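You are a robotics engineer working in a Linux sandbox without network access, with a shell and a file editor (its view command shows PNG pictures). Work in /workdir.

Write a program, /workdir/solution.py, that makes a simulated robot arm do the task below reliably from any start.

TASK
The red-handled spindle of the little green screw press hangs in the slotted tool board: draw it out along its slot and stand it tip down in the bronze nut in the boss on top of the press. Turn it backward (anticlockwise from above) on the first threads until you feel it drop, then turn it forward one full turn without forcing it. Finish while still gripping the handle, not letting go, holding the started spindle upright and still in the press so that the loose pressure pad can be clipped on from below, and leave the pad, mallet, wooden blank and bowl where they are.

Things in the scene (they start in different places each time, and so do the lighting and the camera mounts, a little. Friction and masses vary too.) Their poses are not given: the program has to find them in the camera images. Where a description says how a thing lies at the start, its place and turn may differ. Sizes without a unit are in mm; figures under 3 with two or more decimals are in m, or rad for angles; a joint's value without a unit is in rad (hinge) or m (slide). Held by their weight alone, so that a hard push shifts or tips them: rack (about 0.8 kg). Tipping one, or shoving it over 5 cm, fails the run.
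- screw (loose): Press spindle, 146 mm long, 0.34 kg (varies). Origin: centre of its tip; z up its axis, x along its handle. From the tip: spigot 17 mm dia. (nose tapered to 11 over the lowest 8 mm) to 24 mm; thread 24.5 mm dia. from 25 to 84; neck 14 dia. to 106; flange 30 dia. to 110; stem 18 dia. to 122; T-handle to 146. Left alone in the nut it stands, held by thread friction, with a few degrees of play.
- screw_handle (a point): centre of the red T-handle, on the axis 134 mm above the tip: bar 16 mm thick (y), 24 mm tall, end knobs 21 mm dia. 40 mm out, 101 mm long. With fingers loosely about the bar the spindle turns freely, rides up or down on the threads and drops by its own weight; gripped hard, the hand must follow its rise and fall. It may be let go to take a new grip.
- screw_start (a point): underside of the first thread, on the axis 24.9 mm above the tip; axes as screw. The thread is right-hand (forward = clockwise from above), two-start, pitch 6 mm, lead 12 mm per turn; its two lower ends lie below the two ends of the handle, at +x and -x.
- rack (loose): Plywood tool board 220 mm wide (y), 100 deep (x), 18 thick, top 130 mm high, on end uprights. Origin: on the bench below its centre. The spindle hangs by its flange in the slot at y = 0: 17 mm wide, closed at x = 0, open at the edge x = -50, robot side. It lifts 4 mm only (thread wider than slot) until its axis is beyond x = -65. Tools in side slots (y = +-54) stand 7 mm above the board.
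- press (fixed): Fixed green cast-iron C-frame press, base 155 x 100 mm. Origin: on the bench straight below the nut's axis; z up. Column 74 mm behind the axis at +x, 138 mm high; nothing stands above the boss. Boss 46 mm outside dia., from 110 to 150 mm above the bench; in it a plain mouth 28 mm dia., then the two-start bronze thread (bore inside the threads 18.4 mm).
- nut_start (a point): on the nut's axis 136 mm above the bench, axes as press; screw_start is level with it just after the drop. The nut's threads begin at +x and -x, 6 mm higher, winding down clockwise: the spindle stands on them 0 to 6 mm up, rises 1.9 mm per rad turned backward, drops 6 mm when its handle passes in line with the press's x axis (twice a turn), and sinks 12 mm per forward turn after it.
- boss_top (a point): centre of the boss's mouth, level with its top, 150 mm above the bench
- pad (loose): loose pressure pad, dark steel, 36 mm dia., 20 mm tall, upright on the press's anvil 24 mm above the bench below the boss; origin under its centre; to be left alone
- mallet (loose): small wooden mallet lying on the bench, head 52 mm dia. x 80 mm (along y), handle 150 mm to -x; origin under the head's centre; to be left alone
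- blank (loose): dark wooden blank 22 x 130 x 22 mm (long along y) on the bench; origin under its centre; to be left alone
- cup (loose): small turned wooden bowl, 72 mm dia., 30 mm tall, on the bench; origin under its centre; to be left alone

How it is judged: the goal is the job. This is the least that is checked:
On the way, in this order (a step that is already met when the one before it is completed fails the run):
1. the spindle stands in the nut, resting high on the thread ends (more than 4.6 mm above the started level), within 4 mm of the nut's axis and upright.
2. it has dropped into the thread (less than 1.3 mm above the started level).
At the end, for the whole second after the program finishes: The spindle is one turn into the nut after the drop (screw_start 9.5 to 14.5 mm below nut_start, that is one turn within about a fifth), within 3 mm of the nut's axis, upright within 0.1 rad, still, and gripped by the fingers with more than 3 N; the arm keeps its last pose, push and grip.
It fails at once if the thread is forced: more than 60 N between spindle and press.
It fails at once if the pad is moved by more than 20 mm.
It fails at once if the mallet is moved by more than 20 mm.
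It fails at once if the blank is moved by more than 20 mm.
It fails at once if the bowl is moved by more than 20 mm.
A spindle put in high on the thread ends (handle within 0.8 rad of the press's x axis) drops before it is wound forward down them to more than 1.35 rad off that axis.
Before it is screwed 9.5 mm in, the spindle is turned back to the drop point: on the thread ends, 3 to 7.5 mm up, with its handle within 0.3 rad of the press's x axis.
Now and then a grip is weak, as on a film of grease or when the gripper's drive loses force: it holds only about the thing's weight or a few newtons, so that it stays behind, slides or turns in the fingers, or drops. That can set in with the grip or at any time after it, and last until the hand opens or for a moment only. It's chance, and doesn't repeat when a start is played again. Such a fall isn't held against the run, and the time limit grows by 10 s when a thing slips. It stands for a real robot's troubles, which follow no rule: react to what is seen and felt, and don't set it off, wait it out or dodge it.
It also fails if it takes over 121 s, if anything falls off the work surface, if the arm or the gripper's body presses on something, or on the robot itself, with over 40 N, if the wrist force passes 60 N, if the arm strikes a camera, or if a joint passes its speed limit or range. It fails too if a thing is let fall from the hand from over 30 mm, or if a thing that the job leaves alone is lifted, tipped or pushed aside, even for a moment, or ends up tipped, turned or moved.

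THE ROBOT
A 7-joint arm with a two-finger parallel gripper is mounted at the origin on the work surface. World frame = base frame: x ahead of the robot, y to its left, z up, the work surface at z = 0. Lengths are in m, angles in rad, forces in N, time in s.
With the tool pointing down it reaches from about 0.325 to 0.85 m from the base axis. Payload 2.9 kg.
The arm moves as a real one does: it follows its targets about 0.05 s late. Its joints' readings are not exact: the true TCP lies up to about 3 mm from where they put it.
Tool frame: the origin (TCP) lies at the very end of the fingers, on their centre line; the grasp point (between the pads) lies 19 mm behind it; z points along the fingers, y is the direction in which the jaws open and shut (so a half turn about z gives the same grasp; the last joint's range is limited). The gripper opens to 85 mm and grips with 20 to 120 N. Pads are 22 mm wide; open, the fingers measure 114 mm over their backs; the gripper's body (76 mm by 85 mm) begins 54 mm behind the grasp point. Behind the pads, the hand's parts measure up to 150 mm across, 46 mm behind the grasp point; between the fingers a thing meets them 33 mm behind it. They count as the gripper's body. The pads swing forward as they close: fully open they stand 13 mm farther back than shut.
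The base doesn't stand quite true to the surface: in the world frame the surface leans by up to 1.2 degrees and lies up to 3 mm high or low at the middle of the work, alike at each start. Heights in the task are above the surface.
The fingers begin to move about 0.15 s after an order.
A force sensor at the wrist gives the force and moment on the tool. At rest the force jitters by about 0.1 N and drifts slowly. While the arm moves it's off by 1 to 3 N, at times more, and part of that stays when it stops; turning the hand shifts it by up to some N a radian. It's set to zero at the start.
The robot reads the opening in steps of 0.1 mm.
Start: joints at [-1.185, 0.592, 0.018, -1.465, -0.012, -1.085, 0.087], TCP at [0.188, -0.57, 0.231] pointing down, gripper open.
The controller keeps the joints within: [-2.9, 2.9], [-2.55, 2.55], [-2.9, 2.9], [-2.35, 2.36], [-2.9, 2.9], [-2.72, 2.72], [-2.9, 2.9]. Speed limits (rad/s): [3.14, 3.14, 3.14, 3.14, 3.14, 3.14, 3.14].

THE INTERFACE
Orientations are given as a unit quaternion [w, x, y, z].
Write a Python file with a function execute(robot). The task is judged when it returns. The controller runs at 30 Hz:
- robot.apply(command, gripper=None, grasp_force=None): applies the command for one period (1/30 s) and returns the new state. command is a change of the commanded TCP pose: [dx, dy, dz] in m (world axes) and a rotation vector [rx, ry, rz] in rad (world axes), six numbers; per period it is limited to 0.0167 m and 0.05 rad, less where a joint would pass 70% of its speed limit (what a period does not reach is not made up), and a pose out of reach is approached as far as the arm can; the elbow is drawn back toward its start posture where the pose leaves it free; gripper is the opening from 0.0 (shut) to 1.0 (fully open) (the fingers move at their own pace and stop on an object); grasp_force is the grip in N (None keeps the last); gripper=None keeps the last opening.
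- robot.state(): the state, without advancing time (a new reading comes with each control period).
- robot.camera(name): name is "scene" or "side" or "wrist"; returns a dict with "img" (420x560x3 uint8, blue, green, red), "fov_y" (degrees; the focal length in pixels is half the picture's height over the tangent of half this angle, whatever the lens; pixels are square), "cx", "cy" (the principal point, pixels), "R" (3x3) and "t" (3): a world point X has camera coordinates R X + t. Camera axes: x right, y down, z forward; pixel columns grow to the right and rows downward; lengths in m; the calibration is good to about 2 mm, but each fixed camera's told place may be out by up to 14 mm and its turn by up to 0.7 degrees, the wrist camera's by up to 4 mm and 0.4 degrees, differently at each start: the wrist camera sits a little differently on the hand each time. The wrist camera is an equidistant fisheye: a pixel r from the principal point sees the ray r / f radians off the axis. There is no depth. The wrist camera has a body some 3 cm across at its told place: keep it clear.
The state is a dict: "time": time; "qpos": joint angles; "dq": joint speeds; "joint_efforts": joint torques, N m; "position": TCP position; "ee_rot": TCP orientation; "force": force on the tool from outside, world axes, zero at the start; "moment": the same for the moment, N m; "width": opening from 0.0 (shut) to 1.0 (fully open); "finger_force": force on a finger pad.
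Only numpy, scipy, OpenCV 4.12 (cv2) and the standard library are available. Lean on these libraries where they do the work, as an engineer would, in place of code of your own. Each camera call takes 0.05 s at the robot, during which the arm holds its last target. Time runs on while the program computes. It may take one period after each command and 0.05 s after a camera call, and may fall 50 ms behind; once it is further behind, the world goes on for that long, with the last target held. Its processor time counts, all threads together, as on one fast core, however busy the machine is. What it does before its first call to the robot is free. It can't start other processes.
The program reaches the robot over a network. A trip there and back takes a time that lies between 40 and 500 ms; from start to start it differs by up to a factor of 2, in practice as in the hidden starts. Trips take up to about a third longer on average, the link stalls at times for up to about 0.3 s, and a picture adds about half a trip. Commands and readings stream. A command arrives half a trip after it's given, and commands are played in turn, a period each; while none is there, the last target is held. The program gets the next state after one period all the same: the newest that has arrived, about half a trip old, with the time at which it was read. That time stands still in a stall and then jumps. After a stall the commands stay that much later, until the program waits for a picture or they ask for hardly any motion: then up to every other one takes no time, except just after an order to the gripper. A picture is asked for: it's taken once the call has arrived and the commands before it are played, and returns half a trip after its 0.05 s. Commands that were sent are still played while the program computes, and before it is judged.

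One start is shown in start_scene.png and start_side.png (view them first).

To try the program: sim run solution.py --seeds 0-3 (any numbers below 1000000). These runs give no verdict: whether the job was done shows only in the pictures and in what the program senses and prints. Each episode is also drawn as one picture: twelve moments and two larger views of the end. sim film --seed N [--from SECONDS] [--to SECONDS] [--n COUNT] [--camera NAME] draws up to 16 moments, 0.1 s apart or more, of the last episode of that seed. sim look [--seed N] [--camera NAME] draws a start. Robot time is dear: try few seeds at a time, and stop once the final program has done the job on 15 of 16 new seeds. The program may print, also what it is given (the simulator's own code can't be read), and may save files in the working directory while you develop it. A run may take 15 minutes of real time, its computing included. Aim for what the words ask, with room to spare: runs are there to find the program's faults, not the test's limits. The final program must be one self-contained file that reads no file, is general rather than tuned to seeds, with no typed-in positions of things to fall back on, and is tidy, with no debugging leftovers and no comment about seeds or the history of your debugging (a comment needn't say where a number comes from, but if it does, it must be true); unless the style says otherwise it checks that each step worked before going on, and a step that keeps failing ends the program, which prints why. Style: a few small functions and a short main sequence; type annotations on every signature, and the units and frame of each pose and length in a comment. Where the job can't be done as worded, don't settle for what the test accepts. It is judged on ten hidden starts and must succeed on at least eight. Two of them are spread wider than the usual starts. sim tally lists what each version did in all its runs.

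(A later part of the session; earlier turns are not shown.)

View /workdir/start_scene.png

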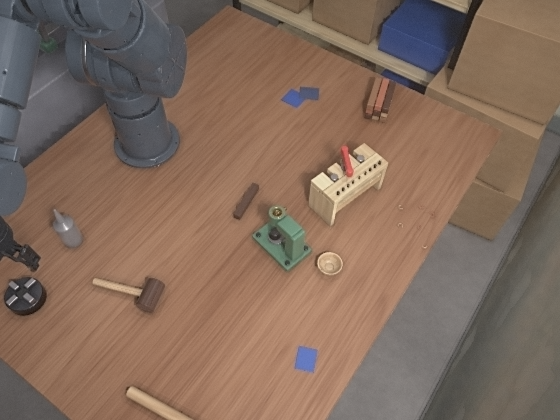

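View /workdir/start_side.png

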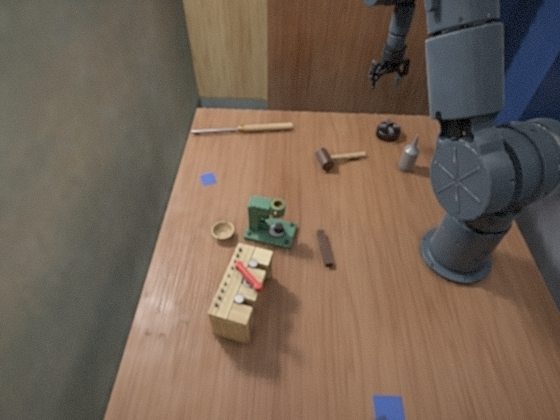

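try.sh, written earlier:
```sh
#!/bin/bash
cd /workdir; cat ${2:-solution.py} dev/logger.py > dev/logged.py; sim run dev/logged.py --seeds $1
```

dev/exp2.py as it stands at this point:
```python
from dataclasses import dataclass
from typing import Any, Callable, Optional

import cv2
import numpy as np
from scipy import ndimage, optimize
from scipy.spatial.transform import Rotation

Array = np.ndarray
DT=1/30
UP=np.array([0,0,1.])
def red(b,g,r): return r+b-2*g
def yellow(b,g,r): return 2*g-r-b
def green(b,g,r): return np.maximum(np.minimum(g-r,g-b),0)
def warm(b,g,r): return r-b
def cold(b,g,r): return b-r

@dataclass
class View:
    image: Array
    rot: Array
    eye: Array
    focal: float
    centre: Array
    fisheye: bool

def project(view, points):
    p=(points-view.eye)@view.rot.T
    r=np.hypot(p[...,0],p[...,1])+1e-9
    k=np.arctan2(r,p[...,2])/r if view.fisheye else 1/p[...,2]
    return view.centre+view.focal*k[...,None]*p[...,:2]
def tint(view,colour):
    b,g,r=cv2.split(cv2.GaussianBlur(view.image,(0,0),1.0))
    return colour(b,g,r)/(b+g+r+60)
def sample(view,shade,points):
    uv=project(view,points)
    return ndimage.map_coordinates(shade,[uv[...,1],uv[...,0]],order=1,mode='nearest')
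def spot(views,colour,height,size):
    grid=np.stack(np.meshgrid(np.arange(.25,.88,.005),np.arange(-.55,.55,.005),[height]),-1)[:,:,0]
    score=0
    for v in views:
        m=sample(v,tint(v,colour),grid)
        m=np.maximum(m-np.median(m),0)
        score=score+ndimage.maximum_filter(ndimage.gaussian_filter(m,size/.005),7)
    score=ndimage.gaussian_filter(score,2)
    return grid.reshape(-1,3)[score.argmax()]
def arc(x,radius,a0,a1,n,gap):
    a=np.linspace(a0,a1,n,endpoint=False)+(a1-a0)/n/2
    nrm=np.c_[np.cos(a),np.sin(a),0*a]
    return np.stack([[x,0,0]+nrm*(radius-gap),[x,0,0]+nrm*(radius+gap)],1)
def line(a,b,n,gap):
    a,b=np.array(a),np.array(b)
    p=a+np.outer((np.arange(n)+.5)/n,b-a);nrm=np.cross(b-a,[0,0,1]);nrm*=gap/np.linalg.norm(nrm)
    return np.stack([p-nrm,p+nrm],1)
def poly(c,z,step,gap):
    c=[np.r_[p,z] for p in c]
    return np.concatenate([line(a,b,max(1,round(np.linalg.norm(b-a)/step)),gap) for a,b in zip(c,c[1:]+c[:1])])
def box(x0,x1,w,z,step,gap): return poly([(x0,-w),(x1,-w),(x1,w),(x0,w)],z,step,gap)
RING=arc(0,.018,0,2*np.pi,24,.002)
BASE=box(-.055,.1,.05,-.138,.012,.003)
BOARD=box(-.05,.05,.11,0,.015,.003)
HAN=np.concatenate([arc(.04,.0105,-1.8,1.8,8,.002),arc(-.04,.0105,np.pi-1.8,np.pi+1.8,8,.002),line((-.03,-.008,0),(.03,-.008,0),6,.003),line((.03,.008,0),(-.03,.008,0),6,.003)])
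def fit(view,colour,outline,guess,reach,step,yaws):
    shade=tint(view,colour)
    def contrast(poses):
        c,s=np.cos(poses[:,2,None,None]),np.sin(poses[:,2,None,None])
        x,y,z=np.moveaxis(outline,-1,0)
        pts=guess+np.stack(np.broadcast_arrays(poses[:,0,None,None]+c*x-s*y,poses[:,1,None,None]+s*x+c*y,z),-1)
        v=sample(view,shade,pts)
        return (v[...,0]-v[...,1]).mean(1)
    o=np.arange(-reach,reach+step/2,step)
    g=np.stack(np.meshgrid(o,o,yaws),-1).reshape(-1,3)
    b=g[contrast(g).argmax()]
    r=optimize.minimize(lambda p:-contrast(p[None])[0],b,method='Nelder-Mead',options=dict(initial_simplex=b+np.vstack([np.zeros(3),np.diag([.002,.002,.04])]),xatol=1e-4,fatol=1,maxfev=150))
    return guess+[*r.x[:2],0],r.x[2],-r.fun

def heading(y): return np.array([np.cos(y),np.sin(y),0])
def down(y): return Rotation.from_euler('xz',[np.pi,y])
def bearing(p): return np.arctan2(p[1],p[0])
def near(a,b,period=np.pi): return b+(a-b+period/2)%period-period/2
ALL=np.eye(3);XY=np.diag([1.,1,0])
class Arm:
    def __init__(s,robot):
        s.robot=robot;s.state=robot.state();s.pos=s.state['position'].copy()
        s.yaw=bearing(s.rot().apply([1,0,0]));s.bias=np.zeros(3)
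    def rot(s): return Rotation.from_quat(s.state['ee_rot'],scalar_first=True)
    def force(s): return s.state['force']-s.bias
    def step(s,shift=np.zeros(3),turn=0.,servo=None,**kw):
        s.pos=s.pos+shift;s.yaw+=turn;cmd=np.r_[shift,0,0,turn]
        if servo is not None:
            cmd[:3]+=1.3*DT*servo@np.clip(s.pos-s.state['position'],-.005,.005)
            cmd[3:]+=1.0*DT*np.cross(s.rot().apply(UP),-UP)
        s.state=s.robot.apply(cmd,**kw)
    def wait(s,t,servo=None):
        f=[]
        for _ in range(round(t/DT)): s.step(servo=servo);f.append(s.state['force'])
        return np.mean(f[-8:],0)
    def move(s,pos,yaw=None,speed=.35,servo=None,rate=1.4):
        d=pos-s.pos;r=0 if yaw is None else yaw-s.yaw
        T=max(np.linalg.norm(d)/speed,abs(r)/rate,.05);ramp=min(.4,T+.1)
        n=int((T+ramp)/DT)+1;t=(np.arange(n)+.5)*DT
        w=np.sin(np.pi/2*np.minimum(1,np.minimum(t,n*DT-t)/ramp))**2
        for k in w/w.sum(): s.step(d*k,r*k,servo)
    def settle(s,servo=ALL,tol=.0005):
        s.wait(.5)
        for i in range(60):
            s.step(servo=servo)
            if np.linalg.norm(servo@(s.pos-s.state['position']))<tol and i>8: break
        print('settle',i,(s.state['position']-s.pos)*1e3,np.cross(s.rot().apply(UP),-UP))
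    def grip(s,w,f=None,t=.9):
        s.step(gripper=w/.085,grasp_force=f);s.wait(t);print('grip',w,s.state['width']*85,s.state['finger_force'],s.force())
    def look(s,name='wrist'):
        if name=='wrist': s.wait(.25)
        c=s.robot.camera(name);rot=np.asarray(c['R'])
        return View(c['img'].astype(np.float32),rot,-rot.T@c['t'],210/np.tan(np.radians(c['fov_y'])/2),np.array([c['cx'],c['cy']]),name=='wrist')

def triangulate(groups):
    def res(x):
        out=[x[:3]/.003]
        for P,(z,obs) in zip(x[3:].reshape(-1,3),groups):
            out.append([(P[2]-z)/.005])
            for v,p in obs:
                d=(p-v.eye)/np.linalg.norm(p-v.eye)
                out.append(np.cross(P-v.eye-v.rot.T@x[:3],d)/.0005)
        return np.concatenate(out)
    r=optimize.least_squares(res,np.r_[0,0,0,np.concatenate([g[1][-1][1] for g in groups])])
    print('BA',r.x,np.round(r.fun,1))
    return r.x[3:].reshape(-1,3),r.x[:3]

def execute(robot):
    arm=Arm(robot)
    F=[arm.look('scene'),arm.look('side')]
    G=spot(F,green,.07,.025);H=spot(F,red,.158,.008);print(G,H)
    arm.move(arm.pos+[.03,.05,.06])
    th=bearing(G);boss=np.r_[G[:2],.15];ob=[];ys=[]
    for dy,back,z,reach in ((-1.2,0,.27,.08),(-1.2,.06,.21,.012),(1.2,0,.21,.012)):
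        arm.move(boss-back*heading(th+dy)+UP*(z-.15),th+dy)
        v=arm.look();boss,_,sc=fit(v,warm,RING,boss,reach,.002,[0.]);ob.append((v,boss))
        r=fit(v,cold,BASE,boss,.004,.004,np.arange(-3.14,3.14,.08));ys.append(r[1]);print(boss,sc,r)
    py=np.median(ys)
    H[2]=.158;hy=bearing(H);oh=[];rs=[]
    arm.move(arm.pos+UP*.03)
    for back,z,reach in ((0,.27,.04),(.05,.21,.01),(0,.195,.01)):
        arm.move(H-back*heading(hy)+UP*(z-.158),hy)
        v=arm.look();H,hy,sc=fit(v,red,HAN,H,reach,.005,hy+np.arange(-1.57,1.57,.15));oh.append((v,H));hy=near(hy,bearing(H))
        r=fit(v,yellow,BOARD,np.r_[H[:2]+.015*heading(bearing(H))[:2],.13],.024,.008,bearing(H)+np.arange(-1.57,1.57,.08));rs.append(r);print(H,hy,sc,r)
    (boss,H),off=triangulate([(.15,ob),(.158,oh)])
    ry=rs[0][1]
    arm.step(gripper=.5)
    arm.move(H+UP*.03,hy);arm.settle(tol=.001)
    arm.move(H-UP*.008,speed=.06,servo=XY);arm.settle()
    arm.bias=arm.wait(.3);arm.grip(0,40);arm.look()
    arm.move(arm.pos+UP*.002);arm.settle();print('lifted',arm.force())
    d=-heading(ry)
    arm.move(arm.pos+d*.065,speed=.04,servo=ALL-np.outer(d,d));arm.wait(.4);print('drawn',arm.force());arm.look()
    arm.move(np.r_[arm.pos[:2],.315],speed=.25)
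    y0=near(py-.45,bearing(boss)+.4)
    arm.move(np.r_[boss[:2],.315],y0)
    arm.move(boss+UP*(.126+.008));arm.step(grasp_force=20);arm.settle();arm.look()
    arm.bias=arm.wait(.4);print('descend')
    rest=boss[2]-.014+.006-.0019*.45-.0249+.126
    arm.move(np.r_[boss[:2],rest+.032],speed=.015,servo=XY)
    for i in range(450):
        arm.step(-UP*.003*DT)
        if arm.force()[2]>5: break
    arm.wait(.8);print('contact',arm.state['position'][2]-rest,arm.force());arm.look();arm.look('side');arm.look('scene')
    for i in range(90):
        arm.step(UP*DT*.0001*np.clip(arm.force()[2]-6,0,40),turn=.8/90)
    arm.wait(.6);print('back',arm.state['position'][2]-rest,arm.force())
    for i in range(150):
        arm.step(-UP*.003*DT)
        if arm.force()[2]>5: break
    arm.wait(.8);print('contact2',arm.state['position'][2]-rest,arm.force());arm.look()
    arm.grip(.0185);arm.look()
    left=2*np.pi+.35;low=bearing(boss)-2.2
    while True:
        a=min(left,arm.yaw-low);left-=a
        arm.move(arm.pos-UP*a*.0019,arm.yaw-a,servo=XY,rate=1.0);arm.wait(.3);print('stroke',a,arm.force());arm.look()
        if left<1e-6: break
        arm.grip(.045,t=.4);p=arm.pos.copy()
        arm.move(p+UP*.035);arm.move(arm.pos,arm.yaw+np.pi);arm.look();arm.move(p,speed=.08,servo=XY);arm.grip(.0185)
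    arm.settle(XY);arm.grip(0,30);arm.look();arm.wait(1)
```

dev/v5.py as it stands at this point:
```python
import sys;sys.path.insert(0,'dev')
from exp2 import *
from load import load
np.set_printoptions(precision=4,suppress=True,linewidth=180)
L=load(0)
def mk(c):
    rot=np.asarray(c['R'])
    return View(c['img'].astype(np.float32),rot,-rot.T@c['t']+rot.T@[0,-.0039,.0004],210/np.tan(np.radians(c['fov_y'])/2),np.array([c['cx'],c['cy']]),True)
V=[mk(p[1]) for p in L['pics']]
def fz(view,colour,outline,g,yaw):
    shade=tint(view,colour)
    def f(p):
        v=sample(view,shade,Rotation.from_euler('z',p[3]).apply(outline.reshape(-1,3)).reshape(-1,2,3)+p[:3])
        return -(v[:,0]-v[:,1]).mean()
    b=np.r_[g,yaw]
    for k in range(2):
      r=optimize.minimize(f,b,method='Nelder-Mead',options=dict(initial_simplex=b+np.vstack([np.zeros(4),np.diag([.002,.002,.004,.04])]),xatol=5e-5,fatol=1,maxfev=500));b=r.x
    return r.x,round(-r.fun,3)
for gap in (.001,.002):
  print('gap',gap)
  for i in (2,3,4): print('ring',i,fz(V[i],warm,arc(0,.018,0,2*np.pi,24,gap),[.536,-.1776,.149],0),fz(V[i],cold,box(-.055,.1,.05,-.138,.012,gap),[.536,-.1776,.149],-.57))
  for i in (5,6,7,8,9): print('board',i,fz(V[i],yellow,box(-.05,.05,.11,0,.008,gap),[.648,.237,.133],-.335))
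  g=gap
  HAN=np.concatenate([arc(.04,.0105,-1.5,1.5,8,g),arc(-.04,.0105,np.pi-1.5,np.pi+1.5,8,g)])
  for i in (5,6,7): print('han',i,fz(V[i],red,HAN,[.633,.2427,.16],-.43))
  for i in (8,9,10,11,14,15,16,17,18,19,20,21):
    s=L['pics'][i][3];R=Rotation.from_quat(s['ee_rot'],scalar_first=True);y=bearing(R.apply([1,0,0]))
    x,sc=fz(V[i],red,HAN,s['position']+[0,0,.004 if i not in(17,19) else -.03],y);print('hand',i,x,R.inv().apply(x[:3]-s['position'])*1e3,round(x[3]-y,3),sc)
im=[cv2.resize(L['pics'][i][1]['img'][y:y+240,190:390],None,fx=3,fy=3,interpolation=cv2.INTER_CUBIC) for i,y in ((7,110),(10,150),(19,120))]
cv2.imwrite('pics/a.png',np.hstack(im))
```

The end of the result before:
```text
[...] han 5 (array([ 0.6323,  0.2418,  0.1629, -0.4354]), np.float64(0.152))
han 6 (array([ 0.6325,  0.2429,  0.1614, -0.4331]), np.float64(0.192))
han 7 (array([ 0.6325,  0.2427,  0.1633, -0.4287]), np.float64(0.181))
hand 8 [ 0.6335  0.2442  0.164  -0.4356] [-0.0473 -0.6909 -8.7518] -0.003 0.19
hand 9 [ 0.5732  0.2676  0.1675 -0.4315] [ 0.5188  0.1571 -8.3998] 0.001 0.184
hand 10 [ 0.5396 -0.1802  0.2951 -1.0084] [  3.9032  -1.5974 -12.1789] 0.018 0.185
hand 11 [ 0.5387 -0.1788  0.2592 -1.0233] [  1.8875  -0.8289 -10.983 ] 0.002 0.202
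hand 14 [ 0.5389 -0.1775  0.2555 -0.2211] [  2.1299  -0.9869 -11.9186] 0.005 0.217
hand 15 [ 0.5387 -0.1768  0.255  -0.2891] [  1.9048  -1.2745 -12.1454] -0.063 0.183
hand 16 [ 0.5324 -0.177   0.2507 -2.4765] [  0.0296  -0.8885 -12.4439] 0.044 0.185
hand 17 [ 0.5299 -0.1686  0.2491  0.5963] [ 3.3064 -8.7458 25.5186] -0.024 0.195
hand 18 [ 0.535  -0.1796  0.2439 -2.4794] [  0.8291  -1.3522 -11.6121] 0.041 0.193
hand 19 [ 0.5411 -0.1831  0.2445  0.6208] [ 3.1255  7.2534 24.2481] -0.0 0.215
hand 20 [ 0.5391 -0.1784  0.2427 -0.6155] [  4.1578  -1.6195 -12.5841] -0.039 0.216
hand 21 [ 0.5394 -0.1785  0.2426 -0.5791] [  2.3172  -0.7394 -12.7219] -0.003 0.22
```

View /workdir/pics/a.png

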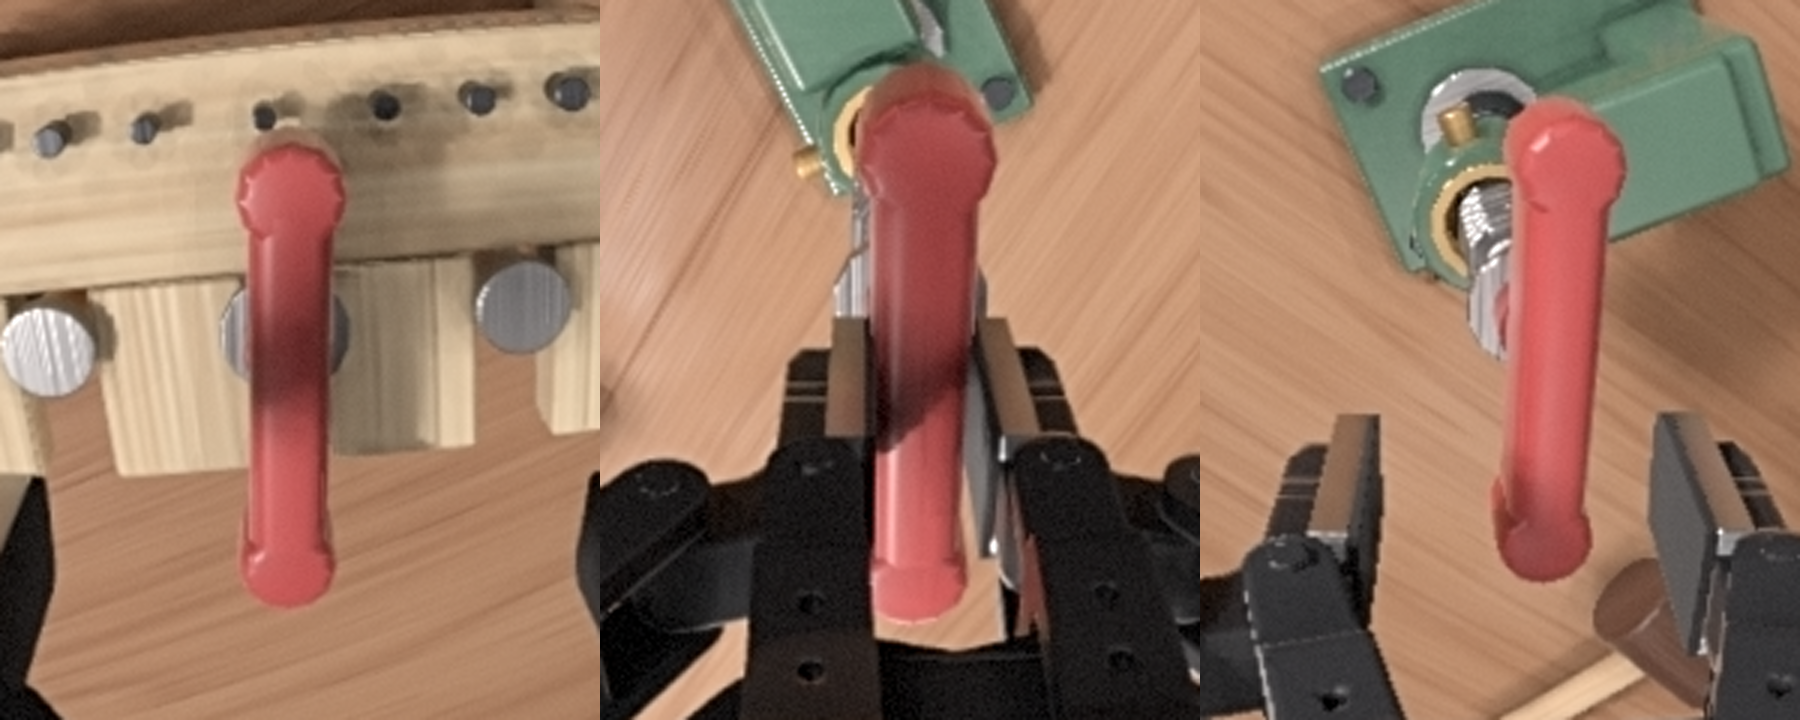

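```bash
cd /workdir; python3 - <<'E'
s=open('/workdir/dev/exp2.py').read()
i=s.index("    arm.move(H+UP*.03,hy);arm.settle(tol=.001)")
s=s[:i]+'''    H[2]-=.008
    arm.move(H-UP*.002,hy,speed=.06);arm.settle(tol=.001)
    arm.bias=arm.wait(.3)
    for w in (.0175,.0165,.016,.0157,.0154,.0151,.0148,.0144,.014,.0148,.0154,.0157,.016): arm.grip(w,20,t=.8)
    for w in (.0156,.0152):
        arm.grip(w,20,t=.8)
        for sg,n in ((-1,60),(1,75)):
            for i in range(n):
                if sg*arm.force()[2]>-6 and -sg*arm.force()[2]<25: arm.step(UP*sg*.003*DT)
                else: arm.step()
                if i%6==0: print(w,arm.state['position']*1e3,arm.force(),arm.state['width']*85,arm.state['finger_force'])
    arm.grip(0,20);arm.grip(0,60);arm.grip(0,20);arm.grip(.0156,20);arm.look()
'''
s=s.replace("cmd[3:]+=1.0*DT*np.cross(s.rot().apply(UP),-UP)","")
open('/workdir/dev/exp3.py','w').write(s)
E
dev/try.sh 3 dev/exp3.py
```

```text
seed 3: ran (45.18 s, 0.17 s of it while the program computed)
  peaks (forces smoothed over 0.04 s; joint_speed as a share of its limit): {'wrist_N': 17.62, 'joint_speed': 0.44}
  printed:
    log 1
    0.0 [0] [0.515 0.27  0.07 ] [ 0.58  -0.27   0.158]
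    4.4 [111] [0.4691 0.243  0.15  ] 0.08794736862182617 (array([0.4695, 0.2434, 0.15  ]), np.float64(0.1114228288079519), np.float64(0.10063871741294861))
    5.9 [141] [0.4692 0.2435 0.15  ] 0.14274853467941284 (array([0.4692, 0.2431, 0.15  ]), np.float64(0.12215943190625222), np.float64(0.10360875725746155))
    8.7 [213] [0.4676 0.2417 0.15  ] 0.12934266030788422 (array([0.4677, 0.2409, 0.15  ]), np.float64(0.12217266805003336), np.float64(0.07937993109226227))
    11.7 [288] [ 0.596  -0.2689  0.158 ] -0.23430331094887258 0.17447073757648468 (array([ 0.6196, -0.2721,  0.13  ]), np.float64(-0.13768325311301396), np.float64(0.03385978564620018))
    13.0 [311] [ 0.5969 -0.2702  0.158 ] -0.23862982836022795 0.17647813260555267 (array([ 0.62  , -0.2727,  0.13  ]), np.float64(-0.13582155832503012), np.float64(0.0362982340157032))
    14.1 [332] [ 0.5907 -0.2694  0.158 ] -0.24130080207722426 0.17577554285526276 (array([ 0.6197, -0.273 ,  0.13  ]), np.float64(-0.13257307400965027), np.float64(0.03335057944059372))
    14.1 [332] BA [ 0.0011 -0.0013  0.0033  0.4687  0.2422  0.1472  0.5992 -0.2716  0.1705] [ 0.4 -0.4  1.1 -0.6 -0.4 -0.2  0.2  0.4  0.2 -0.   0.  -0.1  0.   2.5 -0.3 -1.  -0.   0.7 -0.3 -0.1 -0.3  1.4  0.2]
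    17.6 [422] settle 43 [ 0.2969 -0.2655  0.8567] [ 0.0001  0.     -0.    ]
    18.7 [456] grip 0.0175 17.557377049180328 0.0 [ 0.1476 -0.1699  0.0009]
    19.5 [481] grip 0.0165 16.55409836065574 0.18014593049883842 [ 0.0384 -0.7335  0.064 ]
    20.4 [506] grip 0.016 16.052459016393442 0.509662851691246 [-0.369  -1.1097  0.2934]
    21.2 [531] grip 0.0157 15.801639344262295 4.400131702423096 [-0.0198 -1.2133  0.8108]
    22.0 [556] grip 0.0154 15.67622950819672 10.354824811220169 [-1.6191 -0.1126  3.9203]
    22.9 [581] grip 0.0151 15.425409836065572 16.161910593509674 [-1.463   0.221   5.2061]
    23.7 [606] grip 0.0148 15.299999999999999 19.63328093290329 [-1.3039  0.152   5.1513]
    24.5 [631] grip 0.0144 15.299999999999999 19.914532005786896 [ 0.0369 -0.5073  3.0352]
    25.3 [656] grip 0.014 15.299999999999999 20.029235780239105 [ 0.1708 -0.3211  2.9915]
    26.2 [681] grip 0.0148 15.299999999999999 19.55168902873993 [ 0.3256 -0.176  -2.4755]
    27.0 [706] grip 0.0154 15.425409836065572 14.78383183479309 [-0.012  -0.4329 -2.7063]
    27.8 [731] grip 0.0157 15.67622950819672 6.2939974665641785 [-0.0783 -0.3003 -1.8881]
    28.7 [756] grip 0.016 16.052459016393442 0.03322311211377382 [ 0.0774 -0.1018 -0.1216]
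    29.5 [781] grip 0.0156 15.67622950819672 6.31458006799221 [-0.0844  0.3216  0.4168]
    29.6 [782] 0.0156 [ 599.1993 -271.8741  160.9107] [-0.0109  0.1985  0.3552] 15.67622950819672 6.314649134874344
    29.8 [788] 0.0156 [ 599.2024 -271.8755  160.9112] [0.0988 0.2726 0.4613] 15.67622950819672 6.31519541144371
    29.9 [794] 0.0156 [ 599.2008 -271.8745  160.9119] [0.0773 0.2966 0.4637] 15.67622950819672 6.315096616744995
    30.1 [800] 0.0156 [ 599.2011 -271.8736  160.9106] [0.0147 0.2399 0.5052] 15.67622950819672 6.315212845802307
    30.3 [806] 0.0156 [ 599.1999 -271.8786  160.9142] [-0.094   0.2142  0.4314] 15.67622950819672 6.31519228219986
    30.6 [812] 0.0156 [ 599.2001 -271.8728  160.9107] [0.0201 0.1586 0.4306] 15.67622950819672 6.314339563250542
    30.8 [818] 0.0156 [ 599.4521 -271.9931  160.9038] [-1.7293  0.6375  1.945 ] 15.67622950819672 6.4713504910469055
    30.9 [824] 0.0156 [ 600.6548 -272.4733  160.6879] [-2.2057  2.855  15.313 ] 15.67622950819672 8.045425415039062
    31.1 [830] 0.0156 [ 600.7151 -272.4922  160.6096] [-2.3423  2.8244 16.7431] 15.67622950819672 8.220879212021828
    31.4 [836] 0.0156 [ 600.7446 -272.5008  160.5076] [-1.7862  2.7137 16.7075] 15.67622950819672 8.296640887856483
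    31.5 [842] 0.0156 [ 600.747  -272.5007  160.5127] [-1.724   2.7385 16.9168] 15.67622950819672 8.306759968400002
    31.7 [848] 0.0156 [ 600.7464 -272.5017  160.5099] [-1.6708  2.757  16.9833] 15.67622950819672 8.306812047958374
    31.9 [854] 0.0156 [ 600.742  -272.5028  160.506 ] [-1.6933  2.6705 16.9718] 15.67622950819672 8.306830152869225
    32.1 [860] 0.0156 [ 600.744  -272.503   160.5079] [-1.8557  2.6498 16.9696] 15.67622950819672 8.306962922215462
    32.3 [866] 0.0156 [ 600.7488 -272.5015  160.5105] [-1.7754  2.7304 16.8677] 15.67622950819672 8.307328820228577
    32.5 [872] 0.0156 [ 600.7462 -272.4998  160.5092] [-1.8054  2.7068 16.901 ] 15.67622950819672 8.307085633277893
    32.7 [878] 0.0156 [ 600.7439 -272.5007  160.5084] [-1.7925  2.7505 16.9441] 15.67622950819672 8.306905031204224
    33.0 [884] 0.0156 [ 600.7462 -272.4988  160.5075] [-1.7691  2.7031 17.0011] 15.67622950819672 8.30699197947979
    33.1 [890] 0.0156 [ 600.7487 -272.5018  160.5088] [-1.8021  2.6672 17.0244] 15.67622950819672 8.3073690533638
    33.3 [896] 0.0156 [ 600.7471 -272.5001  160.5096] [-1.744   2.6998 16.9592] 15.67622950819672 8.306894078850746
    33.5 [902] 0.0156 [ 600.7452 -272.4972  160.5029] [-1.7304  2.6961 17.0129] 15.67622950819672 8.307377994060516
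    33.8 [908] 0.0156 [ 600.746  -272.4994  160.5082] [-1.7718  2.6825 16.9427] 15.67622950819672 8.307077586650848
    33.9 [914] 0.0156 [ 600.7421 -272.5035  160.5065] [-1.7722  2.8052 16.9969] 15.67622950819672 8.306966051459312
    34.8 [941] grip 0.0152 15.550819672131148 15.172681957483292 [-1.7123  2.7636 17.3402]
    34.9 [942] 0.0152 [ 600.7463 -272.503   160.5297] [-1.7705  2.756  17.311 ] 15.550819672131148 15.173255950212479
    35.1 [948] 0.0152 [ 600.7468 -272.5054  160.536 ] [-1.8405  2.8026 17.2345] 15.550819672131148 15.173786133527756
    35.3 [954] 0.0152 [ 600.7492 -272.5062  160.5375] [-1.7648  2.7865 17.2394] 15.550819672131148 15.172843784093857
    35.5 [960] 0.0152 [ 600.7479 -272.5042  160.5338] [-1.7732  2.7754 17.2511] 15.550819672131148 15.173650234937668
    35.7 [966] 0.0152 [ 600.7475 -272.5045  160.5354] [-1.7446  2.7676 17.2669] 15.550819672131148 15.173382014036179
    35.9 [972] 0.0152 [ 600.7461 -272.5039  160.5349] [-1.7555  2.8638 17.2681] 15.550819672131148 15.173192024230957
    36.1 [978] 0.0152 [ 600.7493 -272.5025  160.5368] [-1.7448  2.8185 17.2953] 15.550819672131148 15.173532664775848
    36.3 [984] 0.0152 [ 600.7482 -272.507   160.5364] [-1.6954  2.7759 17.2428] 15.550819672131148 15.173227339982986
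    36.5 [990] 0.0152 [ 600.75   -272.5034  160.5352] [-1.7611  2.8346 17.311 ] 15.550819672131148 15.173527747392654
    36.7 [996] 0.0152 [ 600.7504 -272.4997  160.5363] [-1.8049  2.7898 17.2591] 15.550819672131148 15.173856317996979
    36.9 [1002] 0.0152 [ 600.7505 -272.5004  160.5362] [-1.7816  2.7877 17.2767] 15.550819672131148 15.174253731966019
    37.1 [1008] 0.0152 [ 600.7492 -272.504   160.534 ] [-1.8461  2.7696 17.2347] 15.550819672131148 15.173616260290146
    37.3 [1014] 0.0152 [ 600.7516 -272.5037  160.5351] [-1.7545  2.7879 17.3058] 15.550819672131148 15.173264890909195
    37.5 [1020] 0.0152 [ 600.747  -272.5006  160.5352] [-1.698   2.773  17.3411] 15.550819672131148 15.173873752355576
    37.7 [1026] 0.0152 [ 600.7032 -272.4804  160.5839] [-0.6306  1.5712 10.9828] 15.550819672131148 14.745868295431137
    37.9 [1032] 0.0152 [ 600.7366 -272.4857  160.5898] [-1.1227  1.6066 10.5209] 15.550819672131148 14.718211591243744
    38.1 [1038] 0.0152 [ 600.6217 -272.44    160.6142] [0.8331 0.4053 6.93  ] 15.550819672131148 14.466863125562668
    38.3 [1044] 0.0152 [ 600.656  -272.4519  160.624 ] [0.3622 0.4147 6.0369] 15.550819672131148 14.412333816289902
    38.5 [1050] 0.0152 [ 600.3022 -272.3427  160.6427] [ 2.1113 -0.9216  3.202 ] 15.550819672131148 14.212760478258133
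    38.7 [1056] 0.0152 [ 597.6089 -271.5206  164.0855] [-0.2938 -0.962  -3.6419] 15.550819672131148 13.77213567495346
    38.9 [1062] 0.0152 [ 598.5862 -271.8187  168.0473] [ 0.287  -0.7887 -9.3009] 15.425409836065572 13.363172113895416
    39.1 [1068] 0.0152 [ 598.8897 -271.9453  169.6008] [ 0.687  -0.111  -9.2763] 15.425409836065572 13.358055353164673
    39.3 [1074] 0.0152 [ 599.2471 -271.3309  169.7718] [ 0.0762 -0.5109 -8.6051] 15.425409836065572 13.493027240037918
    40.3 [1104] grip 0 15.174590163934424 22.207953929901123 [-0.1322 -0.4961 -8.2582]
    41.2 [1132] grip 0 13.920491803278688 62.731536626815796 [-0.4327 -0.2686 -7.9323]
    42.1 [1160] grip 0 13.920491803278688 62.73121476173401 [-0.3823 -0.3592 -7.9416]
    43.1 [1188] grip 0.0156 15.67622950819672 8.375493586063385 [ 0.0602 -0.5019 -9.3262]
seed 3 drawn, picture: /workdir/pics/film_4_3.png
1 run
```

```bash
cd /workdir; cat > solution.py <<'E'
"""Draw the press spindle from its rack, start it in the nut and hold it one turn in.

Lengths are in m, angles in rad, forces in N, times in s. Positions are in the world (base) frame
unless a comment says otherwise; a yaw is anticlockwise from world x, seen from above.
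"""
from dataclasses import dataclass
from typing import Any, Callable, Optional

import cv2
import numpy as np
from scipy import ndimage, optimize
from scipy.spatial.transform import Rotation

Array = np.ndarray
Colour = Callable[[Array, Array, Array], Array]  # blue, green, red planes -> strength of a tint

DT = 1 / 30                    # s, control period
LAG = 0.5                      # s, allowed for a command's effect to show in the readings
UP = np.array([0.0, 0.0, 1.0])
LEVEL = np.diag([1.0, 1.0, 0.0])  # projects a world vector on the horizontal

BOSS_TOP, BOARD_TOP = 0.150, 0.130  # m above the bench
HANDLE = 0.134                 # m, handle centre above the spindle's tip
HANG = 0.028                   # m, handle centre above the board while the spindle hangs
STARTED = 0.0951               # m, handle centre above the boss top just after the drop
DROP = 0.006                   # m, fall from the thread ends
RISE = 0.012 / (2 * np.pi)     # m per rad turned backward
SLOT_CLEAR = 0.076             # m, from the rack's centre to where the spindle can be lifted
GRASP = 0.005                  # m, TCP below the handle centre: the pads stay off the stem

OPEN, WIDE = 0.085, 0.060      # m between the pads: fully open, clear of a leaning handle
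LOOSE, PINCH = 0.0185, 0.0156  # m between the pads: free about the 16 mm bar, a slipping clutch
GRIP = 40.0                    # N, firm grip
TOUCH = 5.5                    # N of upward force, over that with the spindle hanging in the hand
SWING = 2.4                    # rad, hand yaw allowed either side of the arm's bearing
ENTRY = 0.45                   # rad, handle clockwise of the press's x axis when it is put in
TRIES = 3


class Failure(Exception):
    """A step did not work; the message says why."""


@dataclass
class Pose:
    pos: Array  # m, world
    yaw: float  # rad, world


def heading(yaw: float) -> Array:
    """Horizontal unit vector (world) of a yaw."""
    return np.array([np.cos(yaw), np.sin(yaw), 0.0])


def bearing(vector: Array) -> float:
    """Yaw of a world vector."""
    return float(np.arctan2(vector[1], vector[0]))


def nearest(yaw: float, wanted: float) -> float:
    """The yaw, give or take half turns, that lies nearest to the wanted one."""
    return wanted + (yaw - wanted + np.pi / 2) % np.pi - np.pi / 2


def require(condition: bool, reason: str) -> None:
    if not condition:
        raise Failure(reason)


# ---------------------------------------------------------------- seeing

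@dataclass
class View:
    image: Array   # blue, green, red, slightly blurred
    rot: Array     # world axes -> camera axes
    eye: Array     # m, world
    focal: float   # pixels
    centre: Array  # pixels
    fisheye: bool


@dataclass
class Outline:
    points: Array   # m, in the thing's own frame
    normals: Array  # outward unit vectors, same frame
    colour: Colour  # stronger inside the outline than outside


def reddish(b: Array, g: Array, r: Array) -> Array:
    return r + b - 2 * g


def greenish(b: Array, g: Array, r: Array) -> Array:
    return np.maximum(np.minimum(g - r, g - b), 0)


def rectangle(x0: float, x1: float, half_y: float, z: float, colour: Colour) -> Outline:
    """Outline of a level rectangle (m, in the thing's own frame)."""
    xs, ys = np.linspace(x0, x1, 14)[1:-1], np.linspace(-half_y, half_y, 14)[1:-1]
    rows = np.array([(x, s * half_y, z, 0, s, 0) for x in xs for s in (-1, 1)]
                    + [(x, y, z, s, 0, 0) for y in ys for x, s in ((x0, -1), (x1, 1))])
    return Outline(rows[:, :3], rows[:, 3:], colour)


def rounded(half_span: float, radius: float, z: float, colour: Colour) -> Outline:
    """Outline of two outer half circles at x = +-half_span (m, in the thing's own frame)."""
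    normals = np.array([heading(a) for a in (np.arange(24) + 0.5) * np.pi / 12])
    centres = np.outer(np.sign(normals[:, 0]), [half_span, 0, 0]) + z * UP
    return Outline(centres + radius * normals, normals, colour)


RING = rounded(0.0, 0.018, 0.0, lambda b, g, r: r - b)                     # about the boss top
BASE = rectangle(-0.055, 0.100, 0.050, -0.138, lambda b, g, r: b - r)      # about the boss top
BOARD = rectangle(-0.050, 0.050, 0.110, 0.0, lambda b, g, r: 2 * g - r - b)  # about its top's centre
KNOBS = rounded(0.040, 0.0105, 0.008, reddish)                             # about the handle centre


def tint(view: View, colour: Colour) -> Array:
    """Picture of a colour's strength, regardless of brightness."""
    b, g, r = cv2.split(view.image)
    return colour(b, g, r) / (b + g + r + 60)


def sample(view: View, shade: Array, points: Array) -> Array:
    """Values of a one-channel picture at the images of points (m, world)."""
    p = (points - view.eye) @ view.rot.T
    off_axis = np.hypot(p[..., 0], p[..., 1]) + 1e-9
    scale = np.arctan2(off_axis, p[..., 2]) / off_axis if view.fisheye else 1 / p[..., 2]
    uv = view.centre + view.focal * scale[..., None] * p[..., :2]
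    return ndimage.map_coordinates(shade, [uv[..., 1], uv[..., 0]], order=1, mode="nearest")


def spot(views: list[View], colour: Colour, height: float, size: float) -> Array:
    """Rough place (m, world) within reach of the strongest patch of a colour, of radius size (m)."""
    cell = 0.005
    grid = np.stack(np.meshgrid(np.arange(0.2, 0.86, cell), np.arange(-0.6, 0.6, cell), height), -1)[:, :, 0]
    score = np.zeros(grid.shape[:2])
    for view in views:
        plan = sample(view, tint(view, colour), grid)
        plan = ndimage.gaussian_filter(np.maximum(plan - np.median(plan), 0), size / cell)
        score += ndimage.maximum_filter(plan, 7)
    return grid.reshape(-1, 3)[ndimage.gaussian_filter(score, 2).argmax()]


def contrast(view: View, shade: Array, outline: Outline, poses: Array, gap: float) -> Array:
    """Tint a gap (m) inside an outline less that outside, for rows of x, y, z (m, world), yaw."""
    sides = np.stack([outline.points - gap * outline.normals, outline.points + gap * outline.normals])
    turns = Rotation.from_rotvec(poses[:, 3:] * UP).as_matrix()
    values = sample(view, shade, sides @ turns.transpose(0, 2, 1)[:, None] + poses[:, None, None, :3])
    return (values[:, 0] - values[:, 1]).mean(axis=1)


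def fit(view: View, outline: Outline, guess: Pose, reach: float, cell: float, sweep: float = 0.0,
        free_height: bool = False) -> tuple[Pose, float]:
    """Best pose of an outline within reach (m) and sweep (rad) of a guess, and its contrast."""
    shade = tint(view, outline.colour)
    shifts = np.arange(-reach, reach + cell / 2, cell)
    turns = np.arange(-sweep, sweep + 0.01, 0.08)
    grid = np.stack(np.meshgrid(shifts, shifts, 0.0, turns), -1).reshape(-1, 4) + [*guess.pos, guess.yaw]
    best = grid[contrast(view, shade, outline, grid, max(0.002, 0.7 * cell)).argmax()]
    axes = np.diag([0.002, 0.002, 0.004, 0.04])[[True, True, free_height, sweep > 0]]
    for gap in (max(0.002, 0.5 * cell), 0.002):
        result = optimize.minimize(
            lambda u: -contrast(view, shade, outline, (best + u @ axes)[None], gap)[0],
            np.zeros(len(axes)), method="Nelder-Mead",
            options={"initial_simplex": np.eye(len(axes) + 1, len(axes), -1), "xatol": 0.03, "maxfev": 200})
        best = best + result.x @ axes
    return Pose(best[:3], float(best[3])), -float(result.fun)


def triangulate(sightings: list[tuple[View, Array]]) -> tuple[Array, Array]:
    """A point (m, world) and the camera's mounting error (m, camera axes) from rays through it."""
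    def misfit(x: Array) -> Array:
        rays = [np.cross(x[:3] - v.eye - x[3:] @ v.rot, p - v.eye) / np.linalg.norm(p - v.eye) / 0.0005
                for v, p in sightings]
        return np.concatenate([*rays, x[3:] / 0.003, [(x[2] - BOSS_TOP) / 0.006]])

    result = optimize.least_squares(misfit, np.r_[sightings[-1][1], 0, 0, 0])
    print("BA", result.x, result.cost)
    require(result.cost < 30, "the views of the boss disagree")
    return result.x[:3], result.x[3:]


# ---------------------------------------------------------------- moving

class Arm:
    """The arm with its tool pointing down; pos (m, world) and yaw are the TCP's present goal."""

    def __init__(self, robot: Any) -> None:
        self.robot = robot
        self.state = robot.state()
        self.pos = self.tcp.copy()
        self.yaw = bearing(Rotation.from_quat(self.state["ee_rot"], scalar_first=True).apply([1, 0, 0]))
        self.zero = np.zeros(3)          # N, world: force reading taken as no contact
        self.camera_error = np.zeros(3)  # m, camera axes: true place of the wrist camera less the told

    @property
    def tcp(self) -> Array:
        """Measured TCP position (m, world)."""
        return np.asarray(self.state["position"])

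    @property
    def force(self) -> Array:
        """Force on the tool (N, world) since the last tare."""
        return self.state["force"] - self.zero

    def step(self, shift: Array = np.zeros(3), turn: float = 0.0, servo: Optional[Array] = None) -> None:
        """Move the goal for one period; servo projects on the axes whose friction lag is trimmed away."""
        self.pos, self.yaw = self.pos + shift, self.yaw + turn
        if servo is not None:
            shift = shift + 1.2 * DT * np.clip(servo @ (self.pos - self.tcp), -0.004, 0.004)
        self.state = self.robot.apply(np.r_[shift, 0.0, 0.0, turn])

    def wait(self, seconds: float, servo: Optional[Array] = None) -> None:
        for _ in range(round(seconds / DT)):
            self.step(servo=servo)

    def move(self, pos: Array, yaw: Optional[float] = None, speed: float = 0.35,
             servo: Optional[Array] = None) -> None:
        """Go straight to pos (m, world) and yaw at up to speed (m/s), easing in and out."""
        shift, turn = pos - self.pos, 0.0 if yaw is None else yaw - self.yaw
        cruise = max(np.linalg.norm(shift) / speed, abs(turn) / 1.35, 0.1)
        ramp = min(0.4, cruise + 0.1)
        times = np.arange(DT / 2, cruise + ramp, DT)
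        pace = np.sin(np.pi / 2 * np.minimum(1, np.minimum(times, times[::-1]) / ramp)) ** 2
        for share in pace / pace.sum():
            self.step(shift * share, turn * share, servo)

    def settle(self, tolerance: float) -> None:
        """Trim the TCP to within tolerance (m) of its goal, as far as that is quickly done."""
        self.wait(LAG)
        for _ in range(60):
            if np.linalg.norm(self.pos - self.tcp) < tolerance:
                break
            self.step(servo=np.eye(3))

    def lower(self, height: float, speed: float) -> bool:
        """Sink to a TCP height (m, world) at speed (m/s); True if a touch stopped it."""
        while self.pos[2] > height and self.force[2] < TOUCH:
            self.step(-speed * DT * UP, servo=LEVEL)
        return bool(self.force[2] >= TOUCH)

    def tare(self) -> None:
        readings = []
        for _ in range(6):
            self.step()
            readings.append(self.state["force"])
        self.zero = np.mean(readings, axis=0)

    def fingers(self, opening: float, force: float = GRIP) -> None:
        """Set the gap between the pads (m) and wait until they have got there or stopped."""
        travel = abs(self.state["width"] * OPEN - max(opening, PINCH))
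        self.state = self.robot.apply(np.zeros(6), gripper=opening / OPEN, grasp_force=force)
        self.wait(LAG + 0.2 + travel / 0.1)

    def holds(self, least: float) -> bool:
        """Whether the pads press on the bar with at least that force (N)."""
        return self.state["finger_force"] > least and 0.012 < self.state["width"] * OPEN < 0.0175

    def look(self, name: str = "wrist") -> View:
        if name == "wrist":
            self.wait(0.25)
        shot = self.robot.camera(name)
        rot, image = np.asarray(shot["R"]), shot["img"].astype(np.float32)
        eye = ((self.camera_error if name == "wrist" else 0) - np.asarray(shot["t"])) @ rot
        focal = image.shape[0] / 2 / np.tan(np.radians(shot["fov_y"]) / 2)
        return View(cv2.GaussianBlur(image, (0, 0), 1.0), rot, eye, focal,
                    np.array([shot["cx"], shot["cy"]]), name == "wrist")


# ---------------------------------------------------------------- the job

def survey_press(arm: Arm, rough: Array) -> Pose:
    """Boss top and press yaw from three wrist views, which also calibrate the wrist camera."""
    ring, sightings, yaws = Pose(np.r_[rough[:2], BOSS_TOP], 0.0), [], []
    for turn, back, above, reach in ((-1.2, 0.0, 0.13, 0.09), (-1.2, 0.06, 0.06, 0.014), (1.2, 0.0, 0.06, 0.014)):
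        yaw = bearing(rough) + turn
        arm.move(ring.pos - back * heading(yaw) + above * UP, yaw)
        view = arm.look()
        ring, clarity = fit(view, RING, ring, reach, 0.002)
        require(clarity > 0.02, "the bronze nut is not to be seen")
        sightings.append((view, ring.pos))
        yaws.append(fit(view, BASE, Pose(ring.pos, bearing(rough)), 0.004, 0.004, np.pi)[0].yaw)
        print("ring", ring, clarity, yaws[-1])
    boss, arm.camera_error = triangulate(sightings)
    return Pose(boss, float(np.median(yaws)))


def sight_handle(arm: Arm, rough: Pose, reach: float, free_height: bool = False) -> tuple[Pose, View]:
    """The pose of the upright spindle's handle centre, within reach (m) of a rough one."""
    view = arm.look()
    handle, clarity = fit(view, KNOBS, rough, reach, 0.005, np.pi / 2, free_height)
    print("handle", handle, clarity)
    require(clarity > 0.04, "the red handle is not to be seen")
    return handle, view


def survey_rack(arm: Arm, rough: Array) -> tuple[Pose, Pose]:
    """Poses of the hanging spindle's handle centre and of the centre of the board's top."""
    handle = Pose(np.r_[rough[:2], BOARD_TOP + HANG], bearing(rough))
    arm.move(np.r_[arm.pos[:2], max(arm.pos[2], 0.24)])
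    arm.move(handle.pos + 0.10 * UP, handle.yaw)
    handle, _ = sight_handle(arm, handle, 0.04)
    handle.yaw = nearest(handle.yaw, bearing(rough))
    arm.move(handle.pos - 0.06 * heading(handle.yaw) + 0.06 * UP, handle.yaw)
    view = arm.look()
    guess = Pose(handle.pos + 0.015 * heading(bearing(rough)) - HANG * UP, bearing(rough))
    board, clarity = fit(view, BOARD, guess, 0.024, 0.008, np.pi / 2, free_height=True)
    handle.pos[2] = board.pos[2] + HANG
    handle, _ = fit(view, KNOBS, handle, 0.01, 0.005, 0.16)
    across = np.cross(heading(board.yaw), handle.pos - board.pos)[2]
    print("board", board, clarity, handle, "across", across, "along", (handle.pos - board.pos) @ heading(board.yaw))
    require(clarity > 0.01 and abs(across) < 0.006, "the spindle is not in the slot of the board")
    return handle, board


def grip(arm: Arm, handle: Pose) -> Array:
    """Close on the bar; returns the handle centre less the TCP (m along, across the bar, and up)."""
    arm.tare()
    arm.fingers(0.0)
    require(arm.holds(GRIP / 2), "the fingers did not get a firm hold of the handle")
    offset = handle.pos - arm.tcp
    print("gripped", offset * 1e3, arm.force)
    return np.array([offset @ heading(arm.yaw), 0.0, offset[2]])


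def draw_from_rack(arm: Arm, handle: Pose, board: Pose) -> Array:
    """Grip the spindle and draw it out along its slot; returns its offset in the hand (see grip)."""
    out = -heading(board.yaw)
    slope = (0.8 * out - 0.6 * UP)
    # Coming in along the slot takes up the joints' friction in the direction of the draw,
    # so that the hand does not dip onto the board when the draw begins.
    arm.move(handle.pos - GRASP * UP - 0.055 * slope, handle.yaw)
    arm.wait(LAG)
    arm.move(handle.pos - GRASP * UP, speed=0.025, servo=np.eye(3) - np.outer(slope, slope))
    arm.wait(LAG)
    arm.move(arm.pos + max(0.0, (arm.pos - arm.tcp) @ slope) * slope)
    held = grip(arm, handle)
    arm.pos = arm.tcp.copy()
    track = np.eye(3) - np.outer(out, out)
    end = arm.pos + out * (SLOT_CLEAR + (board.pos - handle.pos) @ out) + 0.0015 * UP
    arm.move(arm.pos + 0.010 * out + 0.0015 * UP, speed=0.02)
    arm.wait(LAG, track)
    print("lifted", arm.force)
    arm.move(end, speed=0.035, servo=track)
    arm.wait(0.3)
    print("drawn", arm.force)
    require(arm.holds(GRIP / 2), "the spindle slipped while it was drawn out")
    return held


def stand_in_nut(arm: Arm, press: Pose, held: Array) -> None:
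    """Carry the spindle over the boss and lower it in a light pinch until it rests on the thread ends."""
    yaw = nearest(press.yaw - ENTRY, bearing(press.pos) + 0.3)
    mouth = press.pos - held[0] * heading(yaw) + (HANDLE - held[2]) * UP  # TCP with the tip at the boss top
    rest = mouth[2] - HANDLE + STARTED + DROP - RISE * ENTRY
    arm.move(np.r_[arm.pos[:2], mouth[2] + 0.035], speed=0.25)
    arm.move(mouth + 0.035 * UP, yaw)
    arm.move(mouth + 0.006 * UP, speed=0.1)
    arm.settle(0.001)
    require(arm.holds(1.0), "the spindle slipped out of the fingers")
    arm.tare()
    print("hover", (arm.tcp - arm.pos) * 1e3, arm.zero)
    require(not arm.lower(mouth[2] - 0.007, 0.006), "the tip missed the mouth of the boss")
    arm.fingers(PINCH)
    print("pinch", arm.state["finger_force"], arm.force)
    touched = arm.lower(rest + 0.005, 0.012) or arm.lower(rest - 0.008, 0.004)
    arm.wait(LAG)
    print("rest", touched, (arm.tcp[2] - rest) * 1e3, arm.force)
    require(touched, "the spindle slid in the fingers on its way into the nut")
    require(arm.tcp[2] < rest + 0.018, "the spindle stuck in the mouth of the nut")


def turn_back_to_drop(arm: Arm, press: Pose) -> None:
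    """Turn backward while bearing lightly on the thread ends, until they give way under the spindle."""
    in_line = nearest(press.yaw, arm.yaw + ENTRY)
    level = arm.tcp[2]  # m, world: TCP height at which the threads were last felt
    while arm.tcp[2] > level - DROP / 2:
        require(arm.yaw < in_line + 0.6, "no drop was felt while turning backward")
        require(arm.pos[2] > level - 0.015, "the hand does not follow the spindle down")
        if arm.force[2] > TOUCH:
            level = arm.tcp[2]
            arm.step(0.0003 * max(0.0, arm.force[2] - 15) * DT * UP, 0.25 * DT)
        else:
            arm.step(-0.004 * DT * UP)
    landed = arm.lower(arm.pos[2] - DROP, 0.004)
    print("drop", landed, (level - arm.tcp[2]) * 1e3, arm.yaw - in_line, arm.force)
    require(landed and arm.yaw > in_line - 0.1, "the spindle slid in the fingers while it was turned backward")


def started_handle(press: Pose, turned: float) -> Array:
    """Handle centre (m, world) of the spindle turned forward by that angle from the drop."""
    return press.pos + (STARTED - RISE * turned) * UP


def turn_forward(arm: Arm, press: Pose) -> None:
    """One turn from the drop with the fingers loosely about the bar, in strokes the wrist can make."""
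    ahead = bearing(press.pos)
    turned = nearest(press.yaw, arm.yaw) - arm.yaw
    while True:
        arm.fingers(LOOSE)
        last = arm.yaw - (2 * np.pi - turned) > ahead - SWING
        stroke = 2 * np.pi - turned if last else max(0.8, arm.yaw - (ahead + SWING - np.pi))
        turned += stroke
        handle = started_handle(press, turned)
        arm.move(handle - GRASP * UP, arm.yaw - stroke, servo=LEVEL)
        if last:
            return
        arm.fingers(WIDE)
        arm.move(handle + 0.03 * UP, speed=0.1)
        arm.move(arm.pos, arm.yaw + np.pi)
        seen, _ = sight_handle(arm, Pose(handle, arm.yaw), 0.015, free_height=True)
        lag = nearest(seen.yaw, arm.yaw) - arm.yaw
        print("stroke", stroke, lag, (seen.pos - handle) * 1e3)
        turned -= lag
        arm.move(handle - GRASP * UP, arm.yaw + lag, speed=0.08)


def hold(arm: Arm, press: Pose) -> None:
    """Grip the started spindle upright and check how deep it is."""
    arm.wait(1.5, LEVEL)
    arm.fingers(0.0, 25.0)
    handle = started_handle(press, 2 * np.pi)
    seen, _ = sight_handle(arm, Pose(handle, arm.yaw), 0.005, free_height=True)
    print("final", (seen.pos - handle) * 1e3, nearest(seen.yaw, arm.yaw) - arm.yaw, arm.force, arm.state["finger_force"])


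def execute(robot: Any) -> None:
    arm = Arm(robot)
    try:
        views = [arm.look("scene"), arm.look("side")]
        arm.move(arm.pos + 0.05 * UP)
        press = survey_press(arm, spot(views, greenish, BOSS_TOP / 2, 0.025))
        handle, board = survey_rack(arm, spot(views, reddish, BOARD_TOP + HANG, 0.008))
        held = draw_from_rack(arm, handle, board)
        stand_in_nut(arm, press, held)
        turn_back_to_drop(arm, press)
        turn_forward(arm, press)
        hold(arm, press)
    except Failure as failure:
        print(f"Stopped: {failure}.")
E
dev/try.sh 4-5
```

```text
seed 4: ran (64.31 s, 0.17 s of it while the program computed)
  peaks (forces smoothed over 0.04 s; joint_speed as a share of its limit): {'wrist_N': 31.98, 'joint_speed': 0.47}
  printed:
    log 2
    3.4 [84] ring Pose(pos=array([ 0.5925, -0.1443,  0.15  ]), yaw=0.0) 0.09250930696725845 -0.5745169367732155
    4.7 [110] ring Pose(pos=array([ 0.5927, -0.144 ,  0.15  ]), yaw=0.0) 0.1307079941034317 -0.5785834851464373
    7.7 [183] ring Pose(pos=array([ 0.5908, -0.143 ,  0.15  ]), yaw=0.0) 0.11420498043298721 -0.5816555999684387
    7.7 [183] BA [ 0.5915 -0.144   0.1493  0.0011  0.0002 -0.0001] 0.18618795853702083
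    9.8 [236] handle Pose(pos=array([0.5668, 0.1246, 0.158 ]), yaw=-0.028790496333652556) 0.12352252751588821
    11.0 [258] board Pose(pos=array([0.5828, 0.1252, 0.1259]), yaw=0.05663882919684991) 0.03712793067097664 Pose(pos=array([0.5667, 0.1248, 0.1539]), yaw=-0.037500856510212344) across 0.0005763078164794299 along -0.016071875255240346
    17.6 [445] gripped [ 0.0117 -0.0263  4.1186] [ 0.7893 -0.1387  0.1413]
    19.0 [487] lifted [ 8.1474  1.5583 26.0718]
    21.2 [551] drawn [-0.2678  0.2335 -2.8265]
    24.9 [663] hover [-0.2127  0.2639  1.1884] [ 0.3618 -0.018  -3.0658]
    27.8 [751] pinch 12.13546872138977 [-0.1578 -0.0091  0.4516]
    32.9 [904] rest True -2.184204720516225 [-2.395   1.8347 13.4025]
    38.5 [1071] drop True 4.532945878348071 0.13333333333333192 [-1.4955  0.6886  6.2512]
    45.2 [1271] handle Pose(pos=array([ 0.5988, -0.1381,  0.2452]), yaw=1.930124541028034) 0.1827154904603958
    45.2 [1271] stroke 0.8 0.03378203925134615 [7.3232 5.9016 2.135 ]
    55.1 [1554] handle Pose(pos=array([ 0.5966, -0.1369,  0.2394]), yaw=2.226292134679753) 0.1814921349287033
    55.1 [1554] stroke 2.9105587205739116 0.06513366063583925 [5.1431 7.1125 1.8314]
    62.5 [1763] handle Pose(pos=array([ 0.5918, -0.1444,  0.2345]), yaw=-0.5607463177999306) 0.16549986600875854
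    62.5 [1763] final [ 0.34   -0.3456  2.1301] 0.017837167346510308 [ 0.1152 -0.1975  4.5601] 28.672538101673126
seed 5: ran (62.72 s, 0.15 s of it while the program computed)
  peaks (forces smoothed over 0.04 s; joint_speed as a share of its limit): {'wrist_N': 47.76, 'joint_speed': 0.45}
  printed:
    log 3
    3.8 [93] ring Pose(pos=array([0.4751, 0.0918, 0.15  ]), yaw=0.0) 0.048666518181562424 -0.3028231000806752
    5.5 [125] ring Pose(pos=array([0.4707, 0.0947, 0.15  ]), yaw=0.0) 0.13807879388332367 -0.2944123142977502
    8.3 [198] ring Pose(pos=array([0.4703, 0.0996, 0.15  ]), yaw=0.0) 0.12698523700237274 -0.2979137019041327
    8.3 [198] BA [ 0.47    0.0957  0.1398  0.0002  0.0003 -0.0026] 3.753784717072328
    11.0 [265] handle Pose(pos=array([ 0.5016, -0.2081,  0.158 ]), yaw=-0.23001021149295653) 0.16280002892017365
    12.2 [286] board Pose(pos=array([ 0.513 , -0.2094,  0.1304]), yaw=-0.13602940113254552) 0.02465551532804966 Pose(pos=array([ 0.5024, -0.2079,  0.1584]), yaw=-0.22499836138461213) across 3.0786509781248125e-05 along -0.01072568414812585
    18.9 [473] gripped [-0.2074  0.471   4.4874] [1.536  1.0396 4.9795]
    20.2 [515] lifted [ 0.2884  0.1399 -3.0898]
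    22.5 [583] drawn [ 0.2431 -0.3454 -3.2136]
    26.1 [691] hover [-0.6321  0.0111 -0.6848] [ 0.0937 -0.3036 -2.6281]
    29.1 [779] pinch 10.961367040872574 [-0.2252  0.1322 -0.0165]
    31.4 [848] rest True 8.060931957185769 [-1.9778 -0.1349 32.0588]
    36.6 [1006] drop True 4.572327431443562 0.17499999999999982 [-1.3745  0.0715  5.8961]
    43.3 [1206] handle Pose(pos=array([0.4731, 0.1081, 0.2471]), yaw=2.2618582639874325) 0.19914884865283966
    43.3 [1206] stroke 0.8 0.0431793123017723 [ 3.1383 12.4169 13.3866]
    53.2 [1485] handle Pose(pos=array([0.4691, 0.108 , 0.2411]), yaw=2.687895942831024) 0.2042427510023117
    53.2 [1485] stroke 2.802638402572533 0.08708342782632972 [-0.8334 12.3095 12.6921]
    60.7 [1698] handle Pose(pos=array([0.4683, 0.0948, 0.2214]), yaw=-0.25952026864445105) 0.21093791723251343
    60.7 [1698] final [-1.6471 -0.8464 -1.4942] 0.038393433259677145 [-0.5105  0.6744  4.3551] 24.386295550721115
seed 4 drawn, picture: /workdir/pics/film_6_4.png
seed 5 drawn, picture: /workdir/pics/film_6_5.png
2 run
```

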